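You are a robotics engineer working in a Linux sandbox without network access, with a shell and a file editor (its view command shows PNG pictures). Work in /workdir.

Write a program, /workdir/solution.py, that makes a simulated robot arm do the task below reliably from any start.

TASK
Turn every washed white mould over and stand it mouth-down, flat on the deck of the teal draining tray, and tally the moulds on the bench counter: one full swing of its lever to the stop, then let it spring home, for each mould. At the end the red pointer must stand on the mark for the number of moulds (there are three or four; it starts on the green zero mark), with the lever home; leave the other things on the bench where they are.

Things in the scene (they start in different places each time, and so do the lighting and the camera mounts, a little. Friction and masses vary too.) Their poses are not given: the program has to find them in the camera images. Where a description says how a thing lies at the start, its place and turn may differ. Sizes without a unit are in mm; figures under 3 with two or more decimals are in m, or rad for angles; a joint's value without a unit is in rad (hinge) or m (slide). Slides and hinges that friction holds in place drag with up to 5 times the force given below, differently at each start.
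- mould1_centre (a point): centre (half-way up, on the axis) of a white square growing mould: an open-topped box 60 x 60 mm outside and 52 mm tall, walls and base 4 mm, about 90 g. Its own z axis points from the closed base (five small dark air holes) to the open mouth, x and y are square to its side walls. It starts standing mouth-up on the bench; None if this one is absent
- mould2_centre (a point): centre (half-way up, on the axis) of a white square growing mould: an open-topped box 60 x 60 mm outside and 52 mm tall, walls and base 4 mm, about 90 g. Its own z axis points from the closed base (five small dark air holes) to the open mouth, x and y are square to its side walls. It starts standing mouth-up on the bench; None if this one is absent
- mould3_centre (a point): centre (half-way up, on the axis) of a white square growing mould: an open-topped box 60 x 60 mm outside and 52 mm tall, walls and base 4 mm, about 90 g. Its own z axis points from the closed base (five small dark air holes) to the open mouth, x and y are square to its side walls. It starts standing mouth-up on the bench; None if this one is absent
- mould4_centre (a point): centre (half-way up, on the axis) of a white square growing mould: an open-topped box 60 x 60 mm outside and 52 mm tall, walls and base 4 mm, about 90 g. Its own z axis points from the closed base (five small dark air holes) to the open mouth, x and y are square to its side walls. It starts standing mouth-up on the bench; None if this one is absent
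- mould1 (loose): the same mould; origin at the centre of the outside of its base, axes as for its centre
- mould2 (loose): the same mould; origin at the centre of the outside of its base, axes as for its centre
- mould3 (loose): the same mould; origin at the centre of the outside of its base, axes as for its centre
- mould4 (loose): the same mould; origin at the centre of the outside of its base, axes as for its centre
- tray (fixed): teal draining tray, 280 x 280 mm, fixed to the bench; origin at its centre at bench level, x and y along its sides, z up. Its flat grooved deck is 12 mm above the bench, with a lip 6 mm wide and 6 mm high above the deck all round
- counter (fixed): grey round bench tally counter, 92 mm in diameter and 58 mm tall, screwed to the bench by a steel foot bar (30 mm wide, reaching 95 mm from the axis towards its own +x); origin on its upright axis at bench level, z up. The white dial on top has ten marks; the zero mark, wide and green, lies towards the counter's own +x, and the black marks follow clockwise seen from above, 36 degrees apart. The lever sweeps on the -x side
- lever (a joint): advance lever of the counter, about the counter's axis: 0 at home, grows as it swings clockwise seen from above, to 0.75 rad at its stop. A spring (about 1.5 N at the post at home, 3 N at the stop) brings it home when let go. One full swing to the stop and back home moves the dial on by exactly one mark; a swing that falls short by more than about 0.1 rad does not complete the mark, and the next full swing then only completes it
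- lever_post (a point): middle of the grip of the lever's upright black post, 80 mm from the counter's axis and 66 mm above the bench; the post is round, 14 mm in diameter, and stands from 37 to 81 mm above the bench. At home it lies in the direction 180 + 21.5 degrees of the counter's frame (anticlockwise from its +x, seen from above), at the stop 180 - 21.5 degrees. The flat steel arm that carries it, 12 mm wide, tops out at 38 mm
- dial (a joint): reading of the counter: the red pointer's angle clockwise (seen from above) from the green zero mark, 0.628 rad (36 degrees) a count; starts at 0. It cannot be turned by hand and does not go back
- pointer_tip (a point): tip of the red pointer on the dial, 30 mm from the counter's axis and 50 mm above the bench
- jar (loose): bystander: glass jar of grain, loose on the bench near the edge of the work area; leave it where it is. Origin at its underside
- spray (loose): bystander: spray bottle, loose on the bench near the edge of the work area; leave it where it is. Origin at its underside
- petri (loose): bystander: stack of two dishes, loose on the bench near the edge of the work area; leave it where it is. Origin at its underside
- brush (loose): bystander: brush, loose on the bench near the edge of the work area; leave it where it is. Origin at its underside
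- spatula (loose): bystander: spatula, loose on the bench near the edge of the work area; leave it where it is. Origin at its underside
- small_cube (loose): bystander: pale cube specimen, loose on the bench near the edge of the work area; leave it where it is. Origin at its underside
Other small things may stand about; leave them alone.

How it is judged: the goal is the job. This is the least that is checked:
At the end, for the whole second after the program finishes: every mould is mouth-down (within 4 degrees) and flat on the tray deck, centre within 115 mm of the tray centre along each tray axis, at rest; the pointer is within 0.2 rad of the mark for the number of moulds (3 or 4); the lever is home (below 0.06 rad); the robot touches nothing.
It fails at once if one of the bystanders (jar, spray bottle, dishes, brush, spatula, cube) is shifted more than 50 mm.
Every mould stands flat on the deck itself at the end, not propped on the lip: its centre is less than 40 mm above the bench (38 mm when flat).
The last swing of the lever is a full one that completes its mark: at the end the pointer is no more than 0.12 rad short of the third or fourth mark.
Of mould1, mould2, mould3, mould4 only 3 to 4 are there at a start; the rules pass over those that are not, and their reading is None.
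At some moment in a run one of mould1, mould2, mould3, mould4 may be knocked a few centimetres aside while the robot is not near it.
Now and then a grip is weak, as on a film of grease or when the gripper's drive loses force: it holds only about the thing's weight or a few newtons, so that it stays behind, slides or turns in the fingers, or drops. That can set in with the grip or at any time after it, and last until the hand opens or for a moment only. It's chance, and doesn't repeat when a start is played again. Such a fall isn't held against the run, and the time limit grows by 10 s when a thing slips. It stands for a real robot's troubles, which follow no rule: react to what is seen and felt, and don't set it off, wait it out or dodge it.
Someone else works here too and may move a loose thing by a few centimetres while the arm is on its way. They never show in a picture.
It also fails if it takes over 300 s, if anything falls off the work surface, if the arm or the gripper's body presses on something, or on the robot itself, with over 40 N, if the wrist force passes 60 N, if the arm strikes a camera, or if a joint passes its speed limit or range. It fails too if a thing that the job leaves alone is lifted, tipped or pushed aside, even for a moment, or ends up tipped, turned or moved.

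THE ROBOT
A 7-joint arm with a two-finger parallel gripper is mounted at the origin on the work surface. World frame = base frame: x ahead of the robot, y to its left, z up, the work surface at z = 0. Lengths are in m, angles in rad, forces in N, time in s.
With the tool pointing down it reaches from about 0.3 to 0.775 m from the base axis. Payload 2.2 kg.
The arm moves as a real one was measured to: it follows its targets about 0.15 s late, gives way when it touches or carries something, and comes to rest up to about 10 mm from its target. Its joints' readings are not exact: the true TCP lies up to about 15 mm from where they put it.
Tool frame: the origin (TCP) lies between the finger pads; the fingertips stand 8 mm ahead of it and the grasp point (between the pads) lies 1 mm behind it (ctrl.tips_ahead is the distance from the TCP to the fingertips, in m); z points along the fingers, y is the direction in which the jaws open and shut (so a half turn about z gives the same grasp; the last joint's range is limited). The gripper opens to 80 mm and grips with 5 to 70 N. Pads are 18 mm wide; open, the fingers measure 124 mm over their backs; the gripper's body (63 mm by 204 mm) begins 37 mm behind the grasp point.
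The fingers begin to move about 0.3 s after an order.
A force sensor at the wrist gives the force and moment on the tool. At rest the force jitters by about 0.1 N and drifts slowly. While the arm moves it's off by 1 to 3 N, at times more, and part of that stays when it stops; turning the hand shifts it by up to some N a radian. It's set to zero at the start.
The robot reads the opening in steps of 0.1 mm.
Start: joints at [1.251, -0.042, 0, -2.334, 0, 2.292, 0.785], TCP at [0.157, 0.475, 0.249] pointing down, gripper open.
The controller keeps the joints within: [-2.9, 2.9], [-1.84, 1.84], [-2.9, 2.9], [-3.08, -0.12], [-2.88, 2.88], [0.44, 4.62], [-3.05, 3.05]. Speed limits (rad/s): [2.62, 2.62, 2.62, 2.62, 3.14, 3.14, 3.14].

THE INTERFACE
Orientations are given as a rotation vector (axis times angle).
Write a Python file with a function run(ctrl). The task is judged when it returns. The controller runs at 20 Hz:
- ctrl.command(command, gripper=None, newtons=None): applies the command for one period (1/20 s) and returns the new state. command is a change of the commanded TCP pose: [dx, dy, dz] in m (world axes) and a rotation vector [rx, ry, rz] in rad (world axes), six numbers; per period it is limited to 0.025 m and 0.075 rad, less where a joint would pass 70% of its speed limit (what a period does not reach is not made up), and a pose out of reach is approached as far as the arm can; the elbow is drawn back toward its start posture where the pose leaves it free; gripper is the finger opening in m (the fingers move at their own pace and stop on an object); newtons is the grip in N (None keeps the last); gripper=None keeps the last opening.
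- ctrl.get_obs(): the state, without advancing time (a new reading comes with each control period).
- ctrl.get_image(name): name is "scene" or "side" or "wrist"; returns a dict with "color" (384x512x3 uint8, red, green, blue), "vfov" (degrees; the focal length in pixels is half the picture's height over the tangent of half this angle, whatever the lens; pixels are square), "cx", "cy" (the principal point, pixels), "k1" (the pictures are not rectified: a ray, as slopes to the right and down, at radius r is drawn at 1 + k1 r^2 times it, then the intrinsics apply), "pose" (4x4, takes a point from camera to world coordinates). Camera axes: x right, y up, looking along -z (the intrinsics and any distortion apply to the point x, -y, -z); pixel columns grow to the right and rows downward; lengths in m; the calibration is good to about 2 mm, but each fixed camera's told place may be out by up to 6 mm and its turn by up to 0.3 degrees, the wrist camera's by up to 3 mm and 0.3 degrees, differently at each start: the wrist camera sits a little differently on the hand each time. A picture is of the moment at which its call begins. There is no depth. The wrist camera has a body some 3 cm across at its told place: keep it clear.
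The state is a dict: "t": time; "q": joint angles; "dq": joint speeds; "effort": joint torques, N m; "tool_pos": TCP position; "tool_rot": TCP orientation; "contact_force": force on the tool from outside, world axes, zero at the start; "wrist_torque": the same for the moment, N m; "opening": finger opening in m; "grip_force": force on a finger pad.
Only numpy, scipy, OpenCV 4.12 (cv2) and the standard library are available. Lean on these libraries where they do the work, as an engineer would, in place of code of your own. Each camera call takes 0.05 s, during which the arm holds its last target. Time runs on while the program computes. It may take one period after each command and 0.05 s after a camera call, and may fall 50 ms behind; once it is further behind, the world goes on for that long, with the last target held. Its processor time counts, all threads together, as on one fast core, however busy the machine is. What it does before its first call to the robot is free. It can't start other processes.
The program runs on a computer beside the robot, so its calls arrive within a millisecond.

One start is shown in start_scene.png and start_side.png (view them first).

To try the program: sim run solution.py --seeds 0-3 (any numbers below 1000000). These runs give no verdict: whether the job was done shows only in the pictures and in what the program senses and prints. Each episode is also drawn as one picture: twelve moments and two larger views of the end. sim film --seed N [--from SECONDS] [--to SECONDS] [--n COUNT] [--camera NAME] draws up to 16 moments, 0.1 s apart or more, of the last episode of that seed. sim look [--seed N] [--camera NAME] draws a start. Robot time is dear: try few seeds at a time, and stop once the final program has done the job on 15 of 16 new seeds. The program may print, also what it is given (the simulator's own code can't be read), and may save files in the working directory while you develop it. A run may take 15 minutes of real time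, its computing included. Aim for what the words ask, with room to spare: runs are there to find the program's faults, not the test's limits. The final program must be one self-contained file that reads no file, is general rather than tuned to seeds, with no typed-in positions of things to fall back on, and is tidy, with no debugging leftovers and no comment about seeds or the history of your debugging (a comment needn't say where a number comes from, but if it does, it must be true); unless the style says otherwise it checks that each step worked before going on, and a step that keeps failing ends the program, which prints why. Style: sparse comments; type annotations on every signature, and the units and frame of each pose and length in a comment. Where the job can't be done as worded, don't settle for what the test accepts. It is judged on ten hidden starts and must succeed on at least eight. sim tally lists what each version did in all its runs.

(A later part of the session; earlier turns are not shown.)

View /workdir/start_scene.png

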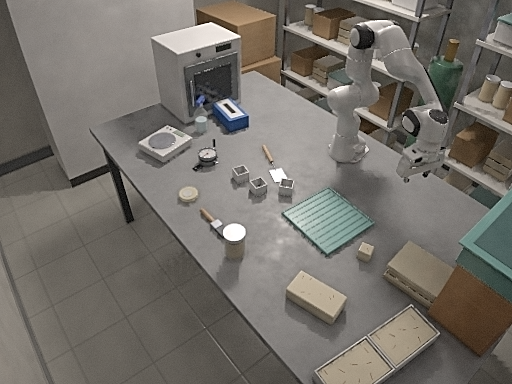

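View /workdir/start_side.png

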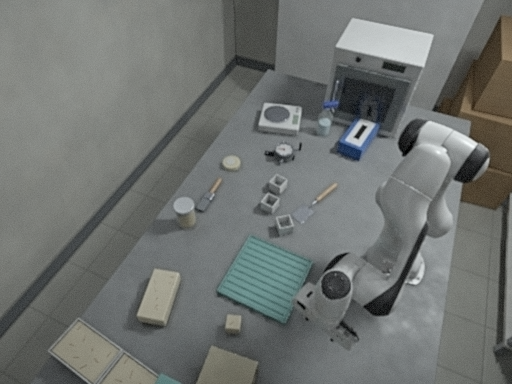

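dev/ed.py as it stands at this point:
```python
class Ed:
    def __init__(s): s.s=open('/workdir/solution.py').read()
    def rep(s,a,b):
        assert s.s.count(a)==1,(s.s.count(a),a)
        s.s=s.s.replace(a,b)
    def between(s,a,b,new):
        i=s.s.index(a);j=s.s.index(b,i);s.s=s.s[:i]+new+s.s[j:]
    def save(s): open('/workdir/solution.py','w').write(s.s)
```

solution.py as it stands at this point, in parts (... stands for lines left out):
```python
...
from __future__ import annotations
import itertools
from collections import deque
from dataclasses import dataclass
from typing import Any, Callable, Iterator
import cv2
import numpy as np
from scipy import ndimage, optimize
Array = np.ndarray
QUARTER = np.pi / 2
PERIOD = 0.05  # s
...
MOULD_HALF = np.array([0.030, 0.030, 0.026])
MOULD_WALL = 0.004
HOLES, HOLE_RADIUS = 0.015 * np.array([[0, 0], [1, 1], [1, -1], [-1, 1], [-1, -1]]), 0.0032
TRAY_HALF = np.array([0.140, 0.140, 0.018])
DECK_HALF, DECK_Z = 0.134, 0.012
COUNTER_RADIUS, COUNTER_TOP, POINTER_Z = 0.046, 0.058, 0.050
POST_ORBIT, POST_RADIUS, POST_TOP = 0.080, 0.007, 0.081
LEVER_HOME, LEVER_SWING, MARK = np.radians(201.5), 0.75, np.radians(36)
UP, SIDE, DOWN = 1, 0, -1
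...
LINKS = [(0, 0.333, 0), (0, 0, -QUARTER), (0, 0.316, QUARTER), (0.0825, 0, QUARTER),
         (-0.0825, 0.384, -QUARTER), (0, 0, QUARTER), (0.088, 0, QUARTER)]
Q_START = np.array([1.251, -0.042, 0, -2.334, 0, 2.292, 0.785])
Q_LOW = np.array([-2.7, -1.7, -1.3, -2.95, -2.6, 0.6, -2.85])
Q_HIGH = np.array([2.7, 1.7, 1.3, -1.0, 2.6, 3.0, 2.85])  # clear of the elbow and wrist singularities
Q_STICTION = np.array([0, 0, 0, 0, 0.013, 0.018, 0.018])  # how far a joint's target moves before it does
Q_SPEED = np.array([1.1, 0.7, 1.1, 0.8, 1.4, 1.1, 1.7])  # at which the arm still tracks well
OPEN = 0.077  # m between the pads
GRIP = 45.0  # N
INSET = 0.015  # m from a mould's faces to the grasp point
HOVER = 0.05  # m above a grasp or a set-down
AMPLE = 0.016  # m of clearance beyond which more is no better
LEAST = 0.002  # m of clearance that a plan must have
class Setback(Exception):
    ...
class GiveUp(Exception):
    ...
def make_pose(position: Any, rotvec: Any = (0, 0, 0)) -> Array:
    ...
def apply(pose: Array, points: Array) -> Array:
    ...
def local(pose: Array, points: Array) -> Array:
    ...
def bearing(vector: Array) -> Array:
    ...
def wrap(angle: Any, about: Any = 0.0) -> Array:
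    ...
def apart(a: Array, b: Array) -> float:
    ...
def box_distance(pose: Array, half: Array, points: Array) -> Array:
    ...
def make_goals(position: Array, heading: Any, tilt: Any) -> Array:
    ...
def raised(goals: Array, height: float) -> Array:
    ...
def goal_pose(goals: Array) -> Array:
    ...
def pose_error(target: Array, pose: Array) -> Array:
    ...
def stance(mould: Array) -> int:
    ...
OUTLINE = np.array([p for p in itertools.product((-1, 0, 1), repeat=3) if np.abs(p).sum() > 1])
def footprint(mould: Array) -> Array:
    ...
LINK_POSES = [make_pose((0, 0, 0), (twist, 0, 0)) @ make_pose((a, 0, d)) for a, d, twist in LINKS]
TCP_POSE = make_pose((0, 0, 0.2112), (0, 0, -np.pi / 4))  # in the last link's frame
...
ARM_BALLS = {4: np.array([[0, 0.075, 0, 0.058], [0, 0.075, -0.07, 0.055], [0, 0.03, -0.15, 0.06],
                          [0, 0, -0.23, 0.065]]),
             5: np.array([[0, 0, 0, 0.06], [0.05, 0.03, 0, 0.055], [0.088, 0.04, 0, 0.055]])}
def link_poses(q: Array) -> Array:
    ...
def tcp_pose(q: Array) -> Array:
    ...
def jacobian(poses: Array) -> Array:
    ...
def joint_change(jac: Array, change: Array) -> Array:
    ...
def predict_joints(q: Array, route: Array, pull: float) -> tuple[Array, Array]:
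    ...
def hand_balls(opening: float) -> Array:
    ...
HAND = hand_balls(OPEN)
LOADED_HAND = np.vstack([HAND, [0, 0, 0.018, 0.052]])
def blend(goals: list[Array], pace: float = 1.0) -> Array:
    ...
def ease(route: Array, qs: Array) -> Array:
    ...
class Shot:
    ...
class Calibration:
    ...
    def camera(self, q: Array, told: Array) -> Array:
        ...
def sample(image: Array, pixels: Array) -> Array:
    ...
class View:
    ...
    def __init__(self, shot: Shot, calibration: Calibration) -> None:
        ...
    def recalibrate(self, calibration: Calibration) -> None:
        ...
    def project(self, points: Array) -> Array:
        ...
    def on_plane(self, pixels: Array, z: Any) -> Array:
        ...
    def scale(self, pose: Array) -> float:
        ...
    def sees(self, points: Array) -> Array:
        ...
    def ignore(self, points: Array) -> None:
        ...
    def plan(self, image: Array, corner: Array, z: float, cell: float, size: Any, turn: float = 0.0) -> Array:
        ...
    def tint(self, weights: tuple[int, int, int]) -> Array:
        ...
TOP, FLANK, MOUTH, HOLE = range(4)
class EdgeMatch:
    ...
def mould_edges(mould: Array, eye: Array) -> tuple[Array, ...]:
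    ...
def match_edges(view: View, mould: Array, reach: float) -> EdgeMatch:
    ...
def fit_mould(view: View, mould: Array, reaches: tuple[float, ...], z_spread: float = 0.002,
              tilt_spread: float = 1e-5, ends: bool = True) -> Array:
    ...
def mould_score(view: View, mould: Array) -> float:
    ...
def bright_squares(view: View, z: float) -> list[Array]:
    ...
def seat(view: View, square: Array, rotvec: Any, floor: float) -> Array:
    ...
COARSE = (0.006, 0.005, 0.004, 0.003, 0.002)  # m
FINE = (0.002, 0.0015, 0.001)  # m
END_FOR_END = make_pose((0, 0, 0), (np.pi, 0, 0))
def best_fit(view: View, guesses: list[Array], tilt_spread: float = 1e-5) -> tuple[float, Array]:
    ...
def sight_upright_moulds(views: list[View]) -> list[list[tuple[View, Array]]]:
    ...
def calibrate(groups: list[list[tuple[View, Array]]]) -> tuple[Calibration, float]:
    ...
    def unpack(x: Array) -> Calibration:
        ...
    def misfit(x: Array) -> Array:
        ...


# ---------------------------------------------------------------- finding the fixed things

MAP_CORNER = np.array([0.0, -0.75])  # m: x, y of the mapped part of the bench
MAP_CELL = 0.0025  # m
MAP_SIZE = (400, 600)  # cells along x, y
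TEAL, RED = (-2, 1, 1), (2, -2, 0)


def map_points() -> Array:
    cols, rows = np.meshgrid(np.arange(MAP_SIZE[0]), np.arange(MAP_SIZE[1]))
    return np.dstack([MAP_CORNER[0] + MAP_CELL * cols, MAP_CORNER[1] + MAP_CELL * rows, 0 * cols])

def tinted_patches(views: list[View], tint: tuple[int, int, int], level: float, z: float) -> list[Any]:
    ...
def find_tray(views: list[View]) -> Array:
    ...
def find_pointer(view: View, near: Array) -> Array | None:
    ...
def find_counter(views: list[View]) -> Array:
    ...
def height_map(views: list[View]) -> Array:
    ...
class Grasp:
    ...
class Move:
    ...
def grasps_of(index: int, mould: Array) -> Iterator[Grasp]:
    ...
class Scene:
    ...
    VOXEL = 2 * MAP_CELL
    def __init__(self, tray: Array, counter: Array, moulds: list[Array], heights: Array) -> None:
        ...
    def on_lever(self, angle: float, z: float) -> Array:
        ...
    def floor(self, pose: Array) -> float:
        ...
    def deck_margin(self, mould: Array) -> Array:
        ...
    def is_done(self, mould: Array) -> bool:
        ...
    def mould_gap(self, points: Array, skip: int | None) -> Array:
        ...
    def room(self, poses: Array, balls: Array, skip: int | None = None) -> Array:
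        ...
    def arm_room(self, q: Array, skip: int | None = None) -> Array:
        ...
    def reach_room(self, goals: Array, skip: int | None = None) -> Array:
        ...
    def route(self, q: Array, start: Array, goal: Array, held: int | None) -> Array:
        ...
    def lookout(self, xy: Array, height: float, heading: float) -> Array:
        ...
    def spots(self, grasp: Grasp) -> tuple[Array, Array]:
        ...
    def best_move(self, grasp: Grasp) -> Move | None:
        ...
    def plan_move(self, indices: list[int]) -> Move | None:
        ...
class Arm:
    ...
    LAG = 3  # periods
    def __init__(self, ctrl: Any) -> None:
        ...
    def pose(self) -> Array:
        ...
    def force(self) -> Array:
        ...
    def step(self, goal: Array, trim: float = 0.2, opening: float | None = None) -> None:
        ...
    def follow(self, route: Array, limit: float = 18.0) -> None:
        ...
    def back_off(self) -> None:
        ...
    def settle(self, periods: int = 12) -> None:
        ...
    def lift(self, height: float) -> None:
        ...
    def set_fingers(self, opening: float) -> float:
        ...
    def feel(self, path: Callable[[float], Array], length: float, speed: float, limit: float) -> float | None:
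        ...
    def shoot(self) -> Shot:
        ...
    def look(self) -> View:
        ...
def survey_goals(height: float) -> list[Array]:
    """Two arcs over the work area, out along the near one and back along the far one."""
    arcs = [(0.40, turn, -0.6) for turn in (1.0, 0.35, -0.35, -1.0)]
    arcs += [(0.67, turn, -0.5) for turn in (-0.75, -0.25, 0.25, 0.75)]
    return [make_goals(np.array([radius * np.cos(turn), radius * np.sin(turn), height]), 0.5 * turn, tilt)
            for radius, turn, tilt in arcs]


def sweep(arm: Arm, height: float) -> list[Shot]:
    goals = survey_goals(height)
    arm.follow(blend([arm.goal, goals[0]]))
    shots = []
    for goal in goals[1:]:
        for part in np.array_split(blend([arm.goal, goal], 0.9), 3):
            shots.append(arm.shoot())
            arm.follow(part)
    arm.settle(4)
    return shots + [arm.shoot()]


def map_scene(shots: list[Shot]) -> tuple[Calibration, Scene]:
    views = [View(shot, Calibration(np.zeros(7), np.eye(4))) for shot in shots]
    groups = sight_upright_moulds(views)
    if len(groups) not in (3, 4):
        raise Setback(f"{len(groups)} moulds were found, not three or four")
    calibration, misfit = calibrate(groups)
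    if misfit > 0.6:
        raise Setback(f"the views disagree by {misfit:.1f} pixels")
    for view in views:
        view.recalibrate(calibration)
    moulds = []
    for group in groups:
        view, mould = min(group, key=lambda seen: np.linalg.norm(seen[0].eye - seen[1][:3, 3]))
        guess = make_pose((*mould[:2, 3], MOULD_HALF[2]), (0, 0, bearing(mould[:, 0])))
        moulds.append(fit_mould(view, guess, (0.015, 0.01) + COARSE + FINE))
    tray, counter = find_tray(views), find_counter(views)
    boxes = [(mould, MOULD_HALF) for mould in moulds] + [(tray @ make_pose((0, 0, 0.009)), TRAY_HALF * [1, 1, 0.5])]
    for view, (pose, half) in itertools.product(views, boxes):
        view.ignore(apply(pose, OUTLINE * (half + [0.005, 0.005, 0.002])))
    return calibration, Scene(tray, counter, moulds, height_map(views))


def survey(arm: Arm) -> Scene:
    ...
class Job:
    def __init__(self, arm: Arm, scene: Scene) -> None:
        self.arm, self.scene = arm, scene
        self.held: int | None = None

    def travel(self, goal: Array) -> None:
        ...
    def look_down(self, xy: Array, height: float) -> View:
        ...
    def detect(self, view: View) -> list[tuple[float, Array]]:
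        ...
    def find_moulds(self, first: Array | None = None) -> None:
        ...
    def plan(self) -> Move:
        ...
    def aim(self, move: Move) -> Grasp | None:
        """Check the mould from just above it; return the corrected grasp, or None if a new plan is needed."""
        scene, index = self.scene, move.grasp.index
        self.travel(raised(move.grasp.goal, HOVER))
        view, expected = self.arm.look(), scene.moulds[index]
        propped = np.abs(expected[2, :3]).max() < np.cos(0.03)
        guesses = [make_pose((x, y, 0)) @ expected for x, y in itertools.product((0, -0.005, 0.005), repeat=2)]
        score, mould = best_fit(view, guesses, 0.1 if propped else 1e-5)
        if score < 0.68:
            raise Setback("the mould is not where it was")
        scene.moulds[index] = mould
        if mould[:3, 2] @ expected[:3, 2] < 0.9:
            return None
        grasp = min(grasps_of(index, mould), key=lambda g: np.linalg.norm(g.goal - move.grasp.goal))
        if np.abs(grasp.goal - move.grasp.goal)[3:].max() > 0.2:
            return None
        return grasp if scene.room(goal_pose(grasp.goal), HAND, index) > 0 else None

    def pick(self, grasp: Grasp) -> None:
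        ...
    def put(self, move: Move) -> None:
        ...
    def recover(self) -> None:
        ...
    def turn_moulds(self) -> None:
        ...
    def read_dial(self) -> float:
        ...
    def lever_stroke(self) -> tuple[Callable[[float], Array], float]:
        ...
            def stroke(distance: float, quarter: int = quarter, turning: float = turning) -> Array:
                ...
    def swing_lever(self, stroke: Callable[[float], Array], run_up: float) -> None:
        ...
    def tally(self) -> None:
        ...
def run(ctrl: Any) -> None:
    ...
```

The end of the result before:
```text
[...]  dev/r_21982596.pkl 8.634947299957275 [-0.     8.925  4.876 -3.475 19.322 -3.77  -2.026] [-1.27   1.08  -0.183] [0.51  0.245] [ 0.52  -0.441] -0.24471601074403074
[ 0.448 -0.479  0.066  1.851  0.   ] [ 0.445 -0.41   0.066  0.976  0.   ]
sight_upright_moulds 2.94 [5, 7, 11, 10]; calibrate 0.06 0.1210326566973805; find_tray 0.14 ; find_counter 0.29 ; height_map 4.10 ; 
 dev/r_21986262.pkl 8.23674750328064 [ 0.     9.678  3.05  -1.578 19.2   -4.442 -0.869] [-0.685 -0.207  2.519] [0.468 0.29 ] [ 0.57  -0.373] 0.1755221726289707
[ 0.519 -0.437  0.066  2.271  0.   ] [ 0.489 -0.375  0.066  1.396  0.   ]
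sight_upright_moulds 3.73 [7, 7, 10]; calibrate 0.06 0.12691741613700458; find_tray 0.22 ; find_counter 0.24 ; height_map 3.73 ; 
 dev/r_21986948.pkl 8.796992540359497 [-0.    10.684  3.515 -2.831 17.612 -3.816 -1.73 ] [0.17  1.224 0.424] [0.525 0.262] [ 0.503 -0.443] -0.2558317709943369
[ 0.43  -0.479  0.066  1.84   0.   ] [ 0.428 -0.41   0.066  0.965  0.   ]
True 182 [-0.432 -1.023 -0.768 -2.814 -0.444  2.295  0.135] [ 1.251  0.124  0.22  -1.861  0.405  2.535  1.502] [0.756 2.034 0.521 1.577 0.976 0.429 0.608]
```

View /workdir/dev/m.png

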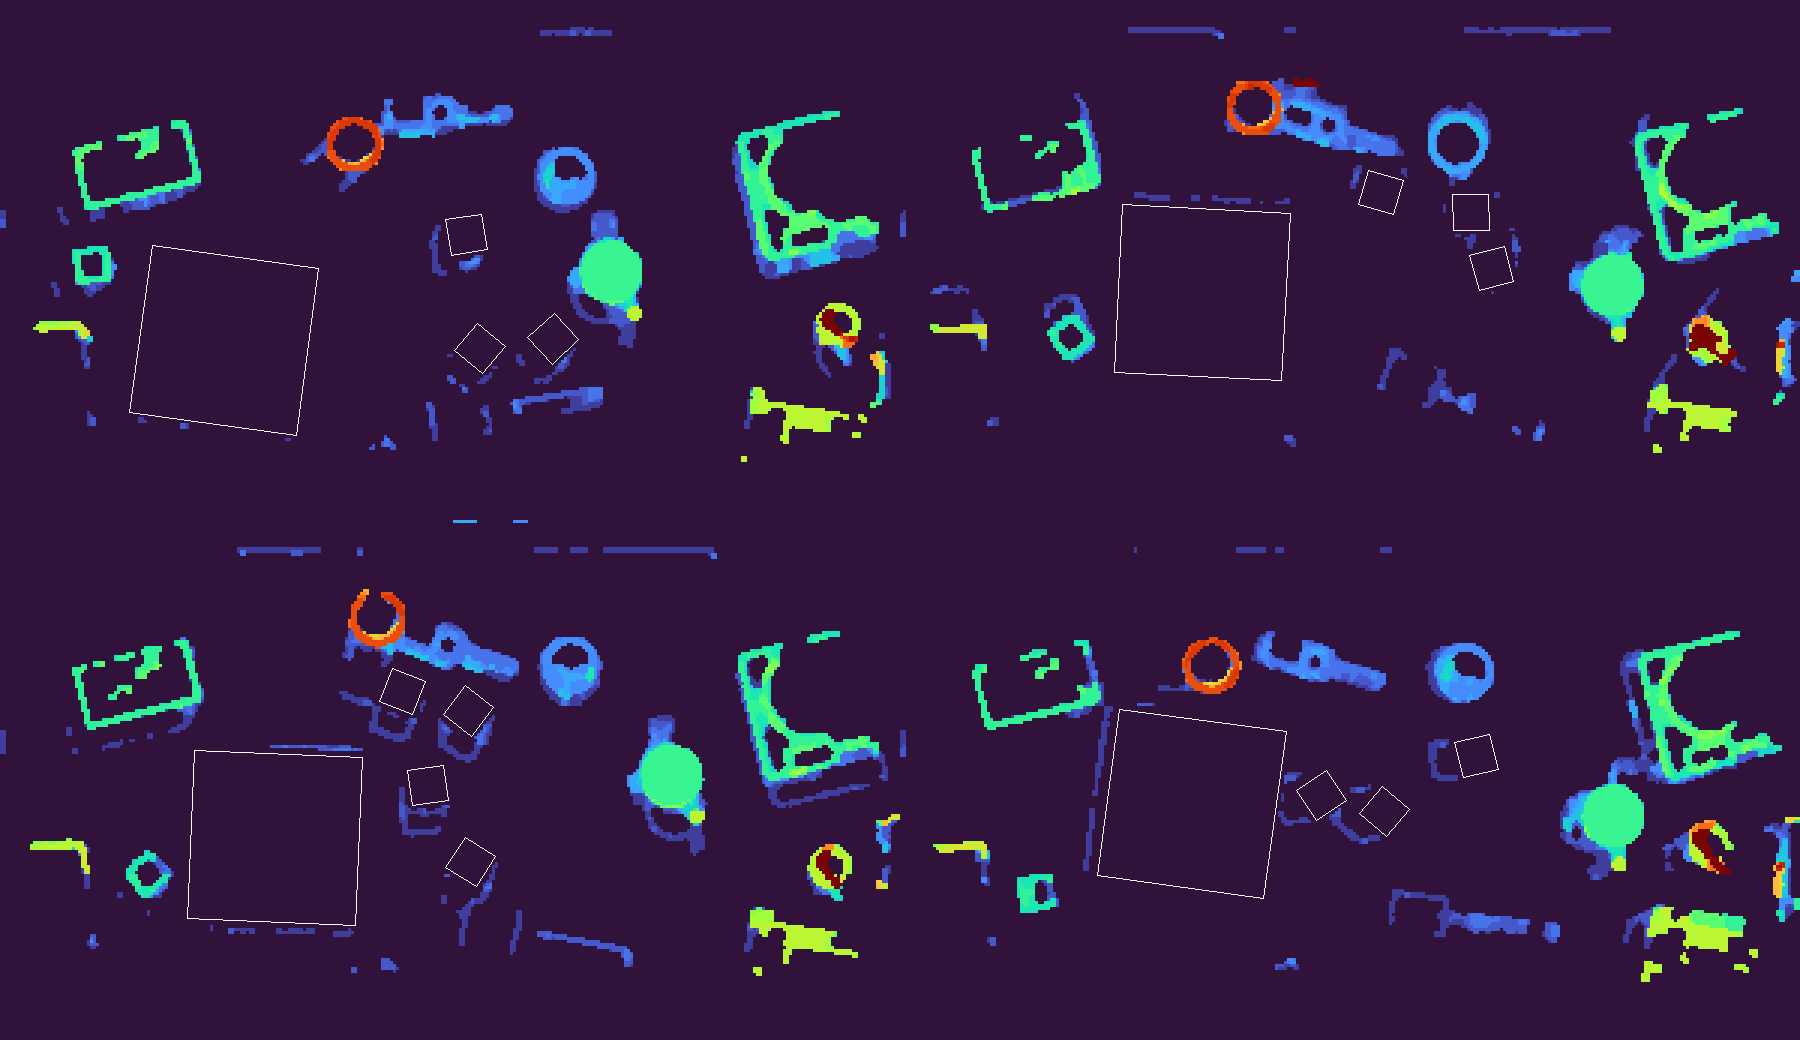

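```bash
cd /workdir; python3 - <<'E'
import sys;sys.path.insert(0,'dev')
from ed import Ed
e=Ed()
e.rep('''    for view, (pose, half) in itertools.product(views, boxes):''','''    coverage = sum(view.plan(view.clear, MAP_CORNER, 0.03, MAP_CELL, MAP_SIZE) for view in views)
    for view, (pose, half) in itertools.product(views, boxes):''')
e.rep("    return calibration, Scene(tray, counter, moulds, height_map(views))","    heights = np.maximum(height_map(views), np.float32(UNSEEN_HEIGHT) * (coverage < 4.5))\n    return calibration, Scene(tray, counter, moulds, heights)")
e.rep("TEAL, RED =","UNSEEN_HEIGHT = 0.06  # m, assumed wherever too few views show the bench\nTEAL, RED =")
e.between("def sweep(","def map_scene",'''def sweep(arm: Arm, height: float) -> list[Shot]:
    shots = []
    for leg, goal in enumerate(survey_goals(height)):
        route = blend([arm.goal, goal], 0.9)
        for part in np.array_split(ease(route, predict_joints(arm.state["q"], route, 0.03)[0]), 3):
            if leg > 0:
                shots.append(arm.shoot())
            arm.follow(part)
    arm.settle(7)
    return shots + [arm.shoot()]


''')
e.rep("        self.held: int | None = None\n","        self.held: int | None = None\n        self.doubts = 0  # close looks in a row that did not bear out the look from above\n")
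e.rep('''        if score < 0.68:
            raise Setback("the mould is not where it was")
''','''        if score < max(0.66 - 0.08 * self.doubts, 0.5):
            self.doubts += 1
            raise Setback("the mould is not where it was")
        self.doubts = 0
''')
e.save()
E
cat > dev/fuzz.py <<'E'
import sys;sys.path.insert(0,'.')
from solution import *
import pickle,glob,time
np.set_printoptions(precision=3,suppress=True,linewidth=170)
f=sys.argv[1];N=int(sys.argv[2]);drop=float(sys.argv[3]);rng=np.random.default_rng(5)
def rand_m(sc,others,lo,hi,rot=(0,0,0),base=np.eye(4),gap=.088,static=.05):
    for _ in range(3000):
        m=base@make_pose((*rng.uniform(lo,hi),0),(0,0,rng.uniform(0,7)))@make_pose((0,0,0),rot)
        m[2,3]=sc.floor(m)+np.abs(m[2,:3])@MOULD_HALF
        fp=footprint(m);vox=(np.r_[m[:2,3]-MAP_CORNER,.018]/.005).astype(int)
        ij=np.argwhere(sc.heights>.016)*.005+MAP_CORNER
        if np.linalg.norm(ij-m[:2,3],axis=1).min()<static or any(apart(m,o)<gap for o in others):continue
        if sc.floor(m)>0 and (sc.deck_margin(m)<0 or not any(rot)and gap>.08):continue
        if sc.floor(m)==0 and box_distance(sc.tray,TRAY_HALF+[0,0,1],fp).min()<.004:continue
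        return m
for n in range(N):
    cal,sc=pickle.load(open(f,'rb'));sc.moulds=[]
    for i in range(4):sc.moulds.append(rand_m(sc,sc.moulds,(.41,-.25),(.72,.11)))
    sc.count=4;job=Job(None,sc);cur=survey_goals(.42)[-1];q=Q_START.copy()
    q=predict_joints(q,np.vstack([blend([make_goals(np.array([.157,.475,.249]),1.251,0),cur]),[cur]*40]),.03)[0][-1];T=0;k=0;rm=1;what='';drops=0
    def go(g,held,wait=20):
        global cur,q,T,what
        what=f'route {cur} -> {g} q {q}'
        r=sc.route(q,cur,g,held);T+=len(r)*.05;q=predict_joints(q,np.vstack([r,[g]*wait]),.03)[0][-1];cur=g
    def lift(h):
        global cur,q
        cur=raised(cur,h);q=predict_joints(q,np.array([cur]*20),.03)[0][-1]
    try:
        while not all(map(sc.is_done,sc.moulds)):
            what='plan '+str([(stance(m),(m[:2,3]*1e3).round(),round(float(bearing(m[:,2])),1)) for m in sc.moulds]);mv=job.plan();k+=1;i=mv.grasp.index;rm=min(rm,mv.grasp.room)
            go(raised(mv.grasp.goal,HOVER),None,50);lift(.03);go(raised(mv.set_down,HOVER),i,40);lift(.01);sc.moulds[i]=mv.result;T+=8.5
            if drops<2 and rng.random()<drop:
                drops+=1;rots=[(0,0,0),(QUARTER,0,0),(QUARTER,0,0),(np.pi,0,0)]
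                sc.moulds[i]=rand_m(sc,[m for j,m in enumerate(sc.moulds) if j!=i],(-.15,-.3),(.15,.12),rots[rng.integers(4)],make_pose(sc.tray[:3,3]),.078,.045)
                lift(.07);go(sc.lookout(sc.moulds[i][:2,3],.3,cur[3]),None,5)
            elif stance(mv.result)==DOWN:
                go(sc.lookout(sc.tray[:2,3],.3,cur[3]),None,5)
                for m in sc.moulds:
                    if not sc.is_done(m):go(sc.lookout(m[:2,3],.3,cur[3]),None,5);break
            if k>20:raise Setback('loop')
        go(sc.lookout(sc.counter[:2,3],.17,cur[3]),None);s,_=job.lever_stroke();go(raised(s(0),HOVER),None);go(sc.lookout(sc.counter[:2,3],.17,cur[3]),None);go(sc.lookout(sc.tray[:2,3],.3,cur[3]),None)
        print(f'ok k{k} T{T:.0f} r{rm*1e3:.0f}',end=' | ')
    except (Setback,GiveUp) as e:print('\nFAIL',f[-14:],n,k,e,what)
print()
E
export OMP_NUM_THREADS=1; python3 dev/t1.py dev/r_2198*.pkl >/dev/null; for f in dev/r_2198*.scene; do (python3 dev/fuzz.py $f 12 0; python3 dev/fuzz.py $f 15 .3) > $f.txt & done; wait; cat dev/*.scene.txt
```

View /workdir/dev/m.png

```text

FAIL 21981649.scene 0 21 loop route [ 0.501  0.446  0.137  3.007 -0.   ] -> [0.501 0.446 0.107 3.007 0.   ] q [ 0.727  0.594 -0.    -1.725  0.     2.319 -1.494]

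FAIL 21981649.scene 1 21 loop route [ 0.501  0.446  0.137  3.007 -0.   ] -> [0.501 0.446 0.107 3.007 0.   ] q [ 0.727  0.594 -0.    -1.725  0.     2.319 -1.494]

FAIL 21981649.scene 2 21 loop route [0.501 0.446 0.137 3.007 0.   ] -> [0.501 0.446 0.107 3.007 0.   ] q [ 0.727  0.594 -0.    -1.725  0.     2.319 -1.494]

FAIL 21981649.scene 3 21 loop route [0.501 0.446 0.137 3.007 0.   ] -> [0.501 0.446 0.107 3.007 0.   ] q [ 0.727  0.594  0.    -1.725  0.     2.319 -1.494]

FAIL 21981649.scene 4 21 loop route [ 0.501  0.446  0.137  3.007 -0.   ] -> [0.501 0.446 0.107 3.007 0.   ] q [ 0.727  0.594  0.    -1.725  0.     2.319 -1.494]

FAIL 21981649.scene 5 21 loop route [ 0.501  0.446  0.137  3.007 -0.   ] -> [0.501 0.446 0.107 3.007 0.   ] q [ 0.727  0.594  0.    -1.725  0.     2.319 -1.494]

FAIL 21981649.scene 6 21 loop route [ 0.501  0.446  0.137  3.007 -0.   ] -> [0.501 0.446 0.107 3.007 0.   ] q [ 0.727  0.594  0.    -1.725  0.     2.319 -1.494]

FAIL 21981649.scene 7 21 loop route [ 0.501  0.446  0.137  3.007 -0.   ] -> [0.501 0.446 0.107 3.007 0.   ] q [ 0.727  0.594 -0.    -1.725  0.     2.319 -1.494]

FAIL 21981649.scene 8 21 loop route [ 0.501  0.446  0.137  3.007 -0.   ] -> [0.501 0.446 0.107 3.007 0.   ] q [ 0.727  0.594 -0.    -1.725  0.     2.319 -1.494]

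FAIL 21981649.scene 9 21 loop route [ 0.501  0.446  0.137  3.007 -0.   ] -> [0.501 0.446 0.107 3.007 0.   ] q [ 0.727  0.594 -0.    -1.725  0.     2.319 -1.494]

FAIL 21981649.scene 10 21 loop route [ 0.501  0.446  0.137  3.007 -0.   ] -> [0.501 0.446 0.107 3.007 0.   ] q [ 0.727  0.594  0.    -1.725  0.     2.319 -1.494]

FAIL 21981649.scene 11 21 loop route [0.501 0.446 0.137 3.007 0.   ] -> [0.501 0.446 0.107 3.007 0.   ] q [ 0.727  0.594  0.    -1.725 -0.     2.319 -1.494]


FAIL 21981649.scene 0 21 loop route [0.456 0.412 0.137 3.007 0.   ] -> [0.456 0.412 0.107 3.007 0.   ] q [ 0.735  0.447  0.    -1.974 -0.     2.421 -1.487]

FAIL 21981649.scene 1 21 loop route [0.498 0.426 0.137 3.007 0.   ] -> [0.498 0.426 0.107 3.007 0.   ] q [ 0.708  0.553  0.    -1.795  0.     2.348 -1.514]
ok k14 T197 r14 | 
FAIL 21981649.scene 3 21 loop route [0.479 0.429 0.137 3.007 0.   ] -> [0.479 0.429 0.107 3.007 0.   ] q [ 0.731  0.518  0.    -1.854 -0.     2.372 -1.491]

FAIL 21981649.scene 4 21 loop route [ 0.501  0.446  0.137  3.007 -0.   ] -> [0.501 0.446 0.107 3.007 0.   ] q [ 0.727  0.594 -0.    -1.725  0.     2.319 -1.494]

FAIL 21981649.scene 5 7 no mould can be gripped and set down with room to spare plan [(-1, array([343., 326.]), 0.9), (0, array([349., 186.]), 2.5), (-1, array([360., 445.]), 1.4), (-1, array([482., 307.]), 0.9)]

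FAIL 21981649.scene 6 21 loop route [ 0.501  0.446  0.137  3.007 -0.   ] -> [0.501 0.446 0.107 3.007 0.   ] q [ 0.727  0.594  0.    -1.725  0.     2.319 -1.494]

FAIL 21981649.scene 7 21 loop route [0.501 0.446 0.137 3.007 0.   ] -> [0.501 0.446 0.107 3.007 0.   ] q [ 0.727  0.594  0.    -1.725 -0.     2.319 -1.494]

FAIL 21981649.scene 8 21 loop route [ 0.476  0.409  0.137  2.483 -0.   ] -> [0.476 0.409 0.107 2.483 0.   ] q [ 0.71   0.48   0.    -1.919  0.     2.399 -0.988]
ok k8 T126 r3 | 
FAIL 21981649.scene 10 21 loop route [0.501 0.446 0.137 3.007 0.   ] -> [0.501 0.446 0.107 3.007 0.   ] q [ 0.727  0.594  0.    -1.725  0.     2.319 -1.494]

FAIL 21981649.scene 11 21 loop route [0.501 0.446 0.137 3.007 0.   ] -> [0.501 0.446 0.107 3.007 0.   ] q [ 0.727  0.594 -0.    -1.725  0.     2.319 -1.494]

FAIL 21981649.scene 12 6 no mould can be gripped and set down with room to spare plan [(1, array([660., 100.]), 0.0), (-1, array([462., 310.]), 1.0), (-1, array([343., 326.]), 1.0), (-1, array([377., 423.]), 0.9)]

FAIL 21981649.scene 13 21 loop route [ 0.501  0.446  0.137  3.007 -0.   ] -> [0.501 0.446 0.107 3.007 0.   ] q [ 0.727  0.594 -0.    -1.725  0.     2.319 -1.494]

FAIL 21981649.scene 14 9 no mould can be gripped and set down with room to spare plan [(1, array([664.,  86.]), 0.0), (-1, array([343., 326.]), 1.0), (-1, array([482., 307.]), 1.0), (-1, array([360., 445.]), 1.4)]


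FAIL 21982596.scene 0 21 loop route [ 0.471  0.247  0.137  0.997 -0.   ] -> [0.471 0.247 0.107 0.997 0.   ] q [ 0.483  0.251  0.    -2.291  0.     2.542  0.271]

FAIL 21982596.scene 1 21 loop route [ 0.471  0.247  0.137  0.997 -0.   ] -> [0.471 0.247 0.107 0.997 0.   ] q [ 0.483  0.251  0.    -2.291  0.     2.542  0.271]

FAIL 21982596.scene 2 21 loop route [ 0.471  0.247  0.137  0.997 -0.   ] -> [0.471 0.247 0.107 0.997 0.   ] q [ 0.483  0.251  0.    -2.291  0.     2.542  0.271]

FAIL 21982596.scene 3 21 loop route [0.471 0.247 0.137 0.997 0.   ] -> [0.471 0.247 0.107 0.997 0.   ] q [ 0.483  0.251  0.    -2.291  0.     2.542  0.271]

FAIL 21982596.scene 4 21 loop route [0.471 0.247 0.137 0.997 0.   ] -> [0.471 0.247 0.107 0.997 0.   ] q [ 0.483  0.251  0.    -2.291  0.     2.542  0.271]

FAIL 21982596.scene 5 21 loop route [ 0.471  0.247  0.137  0.997 -0.   ] -> [0.471 0.247 0.107 0.997 0.   ] q [ 0.483  0.251 -0.    -2.291  0.     2.542  0.271]

FAIL 21982596.scene 6 21 loop route [0.471 0.247 0.137 0.997 0.   ] -> [0.471 0.247 0.107 0.997 0.   ] q [ 0.483  0.251  0.    -2.291  0.     2.542  0.271]

FAIL 21982596.scene 7 21 loop route [0.471 0.247 0.137 0.997 0.   ] -> [0.471 0.247 0.107 0.997 0.   ] q [ 0.483  0.251  0.    -2.291  0.     2.542  0.271]

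FAIL 21982596.scene 8 21 loop route [ 0.471  0.247  0.137  0.997 -0.   ] -> [0.471 0.247 0.107 0.997 0.   ] q [ 0.483  0.251  0.    -2.291  0.     2.542  0.271]

FAIL 21982596.scene 9 21 loop route [0.471 0.247 0.137 0.997 0.   ] -> [0.471 0.247 0.107 0.997 0.   ] q [ 0.483  0.251  0.    -2.291  0.     2.542  0.271]

FAIL 21982596.scene 10 21 loop route [0.455 0.327 0.129 1.521 0.   ] -> [0.455 0.327 0.099 1.521 0.   ] q [ 0.624  0.334  0.    -2.186 -0.     2.52  -0.111]

FAIL 21982596.scene 11 21 loop route [ 0.471  0.247  0.137  0.997 -0.   ] -> [0.471 0.247 0.107 0.997 0.   ] q [ 0.483  0.251  0.    -2.291  0.     2.542  0.271]


FAIL 21982596.scene 0 21 loop route [ 0.471  0.247  0.137  0.997 -0.   ] -> [0.471 0.247 0.107 0.997 0.   ] q [ 0.483  0.251 -0.    -2.291  0.     2.542  0.271]

FAIL 21982596.scene 1 21 loop route [0.455 0.327 0.129 1.521 0.   ] -> [0.455 0.327 0.099 1.521 0.   ] q [ 0.624  0.334  0.    -2.186 -0.     2.52  -0.111]

FAIL 21982596.scene 2 21 loop route [ 0.471  0.247  0.137  0.997 -0.   ] -> [0.471 0.247 0.107 0.997 0.   ] q [ 0.483  0.251 -0.    -2.291  0.     2.542  0.271]

FAIL 21982596.scene 3 21 loop route [0.473 0.287 0.137 1.521 0.   ] -> [0.473 0.287 0.107 1.521 0.   ] q [ 0.545  0.3    0.    -2.213 -0.     2.514 -0.19 ]

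FAIL 21982596.scene 4 21 loop route [ 0.471  0.247  0.137  0.997 -0.   ] -> [0.471 0.247 0.107 0.997 0.   ] q [ 0.483  0.251 -0.    -2.291  0.     2.542  0.271]

FAIL 21982596.scene 5 21 loop route [ 0.455  0.327  0.129  1.521 -0.   ] -> [0.455 0.327 0.099 1.521 0.   ] q [ 0.624  0.334  0.    -2.186 -0.     2.52  -0.111]

FAIL 21982596.scene 6 21 loop route [ 0.471  0.247  0.137  0.997 -0.   ] -> [0.471 0.247 0.107 0.997 0.   ] q [ 0.483  0.251 -0.    -2.291  0.     2.542  0.271]

FAIL 21982596.scene 7 21 loop route [0.455 0.327 0.129 1.521 0.   ] -> [0.455 0.327 0.099 1.521 0.   ] q [ 0.624  0.334  0.    -2.186 -0.     2.52  -0.111]

FAIL 21982596.scene 8 21 loop route [0.471 0.247 0.137 0.997 0.   ] -> [0.471 0.247 0.107 0.997 0.   ] q [ 0.483  0.251 -0.    -2.291  0.     2.542  0.271]

FAIL 21982596.scene 9 21 loop route [0.471 0.247 0.137 0.997 0.   ] -> [0.471 0.247 0.107 0.997 0.   ] q [ 0.483  0.251  0.    -2.291 -0.     2.542  0.271]

FAIL 21982596.scene 10 21 loop route [ 0.428  0.189  0.137  2.044 -0.   ] -> [0.428 0.189 0.107 2.044 0.   ] q [ 0.416  0.104  0.    -2.51  -0.     2.615 -0.843]

FAIL 21982596.scene 11 21 loop route [0.471 0.247 0.137 0.997 0.   ] -> [0.471 0.247 0.107 0.997 0.   ] q [ 0.483  0.251 -0.    -2.291  0.     2.542  0.271]

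FAIL 21982596.scene 12 21 loop route [0.471 0.247 0.137 0.997 0.   ] -> [0.471 0.247 0.107 0.997 0.   ] q [ 0.483  0.251 -0.    -2.291  0.     2.542  0.271]

FAIL 21982596.scene 13 21 loop route [0.471 0.247 0.137 0.997 0.   ] -> [0.471 0.247 0.107 0.997 0.   ] q [ 0.483  0.251 -0.    -2.291  0.     2.542  0.271]

FAIL 21982596.scene 14 21 loop route [0.589 0.221 0.137 1.521 0.   ] -> [0.589 0.221 0.107 1.521 0.   ] q [ 0.358  0.484  0.    -1.911  0.     2.396 -0.377]


FAIL 21986262.scene 0 21 loop route [0.428 0.291 0.137 1.003 0.   ] -> [0.428 0.291 0.107 1.003 0.   ] q [ 0.598  0.221 -0.    -2.337  0.     2.558  0.38 ]

FAIL 21986262.scene 1 21 loop route [0.428 0.291 0.137 1.003 0.   ] -> [0.428 0.291 0.107 1.003 0.   ] q [ 0.598  0.221 -0.    -2.337  0.     2.558  0.38 ]

FAIL 21986262.scene 2 21 loop route [ 0.409  0.312  0.137  1.003 -0.   ] -> [0.409 0.312 0.107 1.003 0.   ] q [ 0.652  0.213 -0.    -2.349  0.     2.562  0.434]

FAIL 21986262.scene 3 21 loop route [0.428 0.291 0.137 1.003 0.   ] -> [0.428 0.291 0.107 1.003 0.   ] q [ 0.598  0.221 -0.    -2.337  0.     2.558  0.38 ]

FAIL 21986262.scene 4 21 loop route [0.428 0.291 0.137 1.003 0.   ] -> [0.428 0.291 0.107 1.003 0.   ] q [ 0.598  0.221 -0.    -2.337  0.     2.558  0.38 ]

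FAIL 21986262.scene 5 21 loop route [0.428 0.291 0.137 1.003 0.   ] -> [0.428 0.291 0.107 1.003 0.   ] q [ 0.598  0.221 -0.    -2.337  0.     2.558  0.38 ]

FAIL 21986262.scene 6 21 loop route [ 0.428  0.291  0.137  1.003 -0.   ] -> [0.428 0.291 0.107 1.003 0.   ] q [ 0.598  0.221 -0.    -2.337  0.     2.558  0.38 ]

FAIL 21986262.scene 7 21 loop route [ 0.428  0.291  0.137  1.003 -0.   ] -> [0.428 0.291 0.107 1.003 0.   ] q [ 0.598  0.221 -0.    -2.337  0.     2.558  0.38 ]

FAIL 21986262.scene 8 21 loop route [ 0.428  0.291  0.137  1.003 -0.   ] -> [0.428 0.291 0.107 1.003 0.   ] q [ 0.598  0.221 -0.    -2.337  0.     2.558  0.38 ]

FAIL 21986262.scene 9 21 loop route [ 0.428  0.291  0.137  1.003 -0.   ] -> [0.428 0.291 0.107 1.003 0.   ] q [ 0.598  0.221 -0.    -2.337  0.     2.558  0.38 ]

FAIL 21986262.scene 10 21 loop route [0.428 0.291 0.137 1.003 0.   ] -> [0.428 0.291 0.107 1.003 0.   ] q [ 0.598  0.221 -0.    -2.337  0.     2.558  0.38 ]

FAIL 21986262.scene 11 21 loop route [0.428 0.291 0.137 1.003 0.   ] -> [0.428 0.291 0.107 1.003 0.   ] q [ 0.598  0.221 -0.    -2.337  0.     2.558  0.38 ]


FAIL 21986262.scene 0 21 loop route [0.428 0.291 0.137 1.003 0.   ] -> [0.428 0.291 0.107 1.003 0.   ] q [ 0.598  0.221 -0.    -2.337  0.     2.558  0.38 ]

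FAIL 21986262.scene 1 21 loop route [ 0.429  0.311  0.137  2.05  -0.   ] -> [0.429 0.311 0.107 2.05  0.   ] q [ 0.628  0.249  0.    -2.294 -0.     2.543 -0.637]

FAIL 21986262.scene 2 21 loop route [0.429 0.311 0.137 2.05  0.   ] -> [0.429 0.311 0.107 2.05  0.   ] q [ 0.628  0.249  0.    -2.294  0.     2.543 -0.637]

FAIL 21986262.scene 3 21 loop route [ 0.425  0.212  0.137  2.05  -0.   ] -> [0.425 0.212 0.107 2.05  0.   ] q [ 0.462  0.121 -0.    -2.486  0.     2.607 -0.803]

FAIL 21986262.scene 4 21 loop route [0.428 0.291 0.137 1.003 0.   ] -> [0.428 0.291 0.107 1.003 0.   ] q [ 0.598  0.221 -0.    -2.337  0.     2.558  0.38 ]
ok k14 T194 r12 | 
FAIL 21986262.scene 6 21 loop route [0.428 0.291 0.137 1.003 0.   ] -> [0.428 0.291 0.107 1.003 0.   ] q [ 0.598  0.221 -0.    -2.337  0.     2.558  0.38 ]

FAIL 21986262.scene 7 21 loop route [ 0.468  0.29   0.137  1.527 -0.   ] -> [0.468 0.29  0.107 1.527 0.   ] q [ 0.554  0.296  0.    -2.221  0.     2.516 -0.187]

FAIL 21986262.scene 8 21 loop route [0.431 0.351 0.129 3.098 0.   ] -> [0.431 0.351 0.099 1.527 0.   ] q [ 0.639  0.325  0.045 -2.201 -0.025  2.526 -1.611]

FAIL 21986262.scene 9 21 loop route [ 0.428  0.291  0.137  1.003 -0.   ] -> [0.428 0.291 0.107 1.003 0.   ] q [ 0.598  0.221 -0.    -2.337  0.     2.558  0.38 ]

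FAIL 21986262.scene 10 21 loop route [0.428 0.291 0.137 1.003 0.   ] -> [0.428 0.291 0.107 1.003 0.   ] q [ 0.598  0.221  0.    -2.337 -0.     2.558  0.38 ]

FAIL 21986262.scene 11 21 loop route [0.532 0.367 0.137 1.527 0.   ] -> [0.532 0.367 0.107 1.527 0.   ] q [ 0.604  0.527 -0.    -1.839  0.     2.366 -0.137]

FAIL 21986262.scene 12 21 loop route [ 0.428  0.291  0.137  1.003 -0.   ] -> [0.428 0.291 0.107 1.003 0.   ] q [ 0.598  0.221 -0.    -2.337  0.     2.558  0.38 ]

FAIL 21986262.scene 13 21 loop route [ 0.408  0.292  0.137  1.003 -0.   ] -> [0.408 0.292 0.107 1.003 0.   ] q [ 0.621  0.185 -0.    -2.393  0.     2.577  0.404]

FAIL 21986262.scene 14 21 loop route [ 0.428  0.291  0.137  1.003 -0.   ] -> [0.428 0.291 0.107 1.003 0.   ] q [ 0.598  0.221 -0.    -2.337  0.     2.558  0.38 ]


FAIL 21986948.scene 0 9 there is no clear route route [ 0.565  0.257  0.3    3.007 -0.3  ] -> [ 0.543 -0.448  0.17   3.007 -0.3  ] q [ 0.285  0.414  0.115 -1.537  0.105  1.688 -1.851]

FAIL 21986948.scene 1 10 there is no clear route route [ 0.565  0.257  0.3    3.007 -0.3  ] -> [ 0.543 -0.448  0.17   3.007 -0.3  ] q [ 0.285  0.414  0.115 -1.537  0.105  1.688 -1.851]

FAIL 21986948.scene 2 9 there is no clear route route [ 0.565  0.257  0.3    3.007 -0.3  ] -> [ 0.543 -0.448  0.17   3.007 -0.3  ] q [ 0.285  0.414  0.115 -1.537  0.105  1.688 -1.851]

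FAIL 21986948.scene 3 9 there is no clear route route [ 0.565  0.257  0.3    3.007 -0.3  ] -> [ 0.543 -0.448  0.17   3.007 -0.3  ] q [ 0.285  0.414  0.115 -1.537  0.105  1.688 -1.851]

FAIL 21986948.scene 4 9 there is no clear route route [ 0.565  0.257  0.3    3.007 -0.3  ] -> [ 0.543 -0.448  0.17   3.007 -0.3  ] q [ 0.285  0.414  0.115 -1.537  0.105  1.688 -1.851]

FAIL 21986948.scene 5 9 there is no clear route route [ 0.565  0.257  0.3    3.007 -0.3  ] -> [ 0.543 -0.448  0.17   3.007 -0.3  ] q [ 0.285  0.414  0.115 -1.537  0.105  1.688 -1.851]

FAIL 21986948.scene 6 9 there is no clear route route [ 0.565  0.257  0.3    3.007 -0.3  ] -> [ 0.543 -0.448  0.17   3.007 -0.3  ] q [ 0.285  0.414  0.115 -1.537  0.105  1.688 -1.851]

FAIL 21986948.scene 7 9 there is no clear route route [ 0.565  0.257  0.3    3.007 -0.3  ] -> [ 0.543 -0.448  0.17   3.007 -0.3  ] q [ 0.285  0.414  0.115 -1.537  0.105  1.688 -1.851]

FAIL 21986948.scene 8 9 there is no clear route route [ 0.565  0.257  0.3    3.007 -0.3  ] -> [ 0.543 -0.448  0.17   3.007 -0.3  ] q [ 0.285  0.414  0.115 -1.537  0.105  1.688 -1.851]

FAIL 21986948.scene 9 9 there is no clear route route [ 0.565  0.257  0.3    3.007 -0.3  ] -> [ 0.543 -0.448  0.17   3.007 -0.3  ] q [ 0.285  0.414  0.115 -1.537  0.105  1.688 -1.851]

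FAIL 21986948.scene 10 9 there is no clear route route [ 0.565  0.257  0.3    3.007 -0.3  ] -> [ 0.543 -0.448  0.17   3.007 -0.3  ] q [ 0.285  0.414  0.115 -1.537  0.105  1.688 -1.851]

FAIL 21986948.scene 11 9 there is no clear route route [ 0.565  0.257  0.3    3.007 -0.3  ] -> [ 0.543 -0.448  0.17   3.007 -0.3  ] q [ 0.285  0.414  0.115 -1.537  0.105  1.688 -1.851]

ok k9 T139 r16 | 
FAIL 21986948.scene 1 18 there is no clear route route [ 0.565  0.257  0.3    3.007 -0.3  ] -> [ 0.543 -0.448  0.17   3.007 -0.3  ] q [ 0.285  0.414  0.115 -1.537  0.105  1.688 -1.851]

FAIL 21986948.scene 2 12 there is no clear route route [ 0.565  0.257  0.3    3.007 -0.3  ] -> [ 0.543 -0.448  0.17   3.007 -0.3  ] q [ 0.285  0.414  0.115 -1.537  0.105  1.688 -1.851]

FAIL 21986948.scene 3 10 there is no clear route route [ 0.565  0.257  0.3    3.007 -0.3  ] -> [ 0.543 -0.448  0.17   3.007 -0.3  ] q [ 0.285  0.414  0.116 -1.537  0.105  1.688 -1.85 ]
ok k8 T137 r15 | ok k9 T143 r10 | 
FAIL 21986948.scene 6 10 there is no clear route route [ 0.565  0.257  0.3    3.007 -0.3  ] -> [ 0.543 -0.448  0.17   3.007 -0.3  ] q [ 0.285  0.414  0.115 -1.537  0.105  1.688 -1.851]

FAIL 21986948.scene 7 12 there is no clear route route [ 0.565  0.257  0.3    3.007 -0.3  ] -> [ 0.543 -0.448  0.17   3.007 -0.3  ] q [ 0.285  0.414  0.115 -1.537  0.105  1.688 -1.851]
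ok k9 T147 r11 | 
FAIL 21986948.scene 9 21 loop route [ 0.57   0.297  0.137  1.436 -0.   ] -> [0.57  0.297 0.107 1.436 0.   ] q [ 0.48   0.519  0.    -1.852  0.     2.371 -0.171]

FAIL 21986948.scene 10 12 there is no clear route route [ 0.565  0.257  0.3    3.007 -0.3  ] -> [ 0.543 -0.448  0.17   3.007 -0.3  ] q [ 0.285  0.414  0.115 -1.537  0.105  1.688 -1.851]

FAIL 21986948.scene 11 21 loop route [0.491 0.307 0.137 1.436 0.   ] -> [0.491 0.307 0.107 1.436 0.   ] q [ 0.559  0.363  0.    -2.112 -0.     2.475 -0.091]
ok k9 T141 r4 | 
FAIL 21986948.scene 13 1 there is no clear route route [ 0.49   0.457  0.42   0.375 -0.5  ] -> [ 0.579 -0.022  0.087  2.578  0.611] q [ 0.895  0.094 -0.117 -1.868 -0.27   2.408  1.352]

FAIL 21986948.scene 14 11 there is no clear route route [ 0.565  0.257  0.3    3.007 -0.3  ] -> [ 0.543 -0.448  0.17   3.007 -0.3  ] q [ 0.285  0.414  0.116 -1.537  0.105  1.688 -1.85 ]
```

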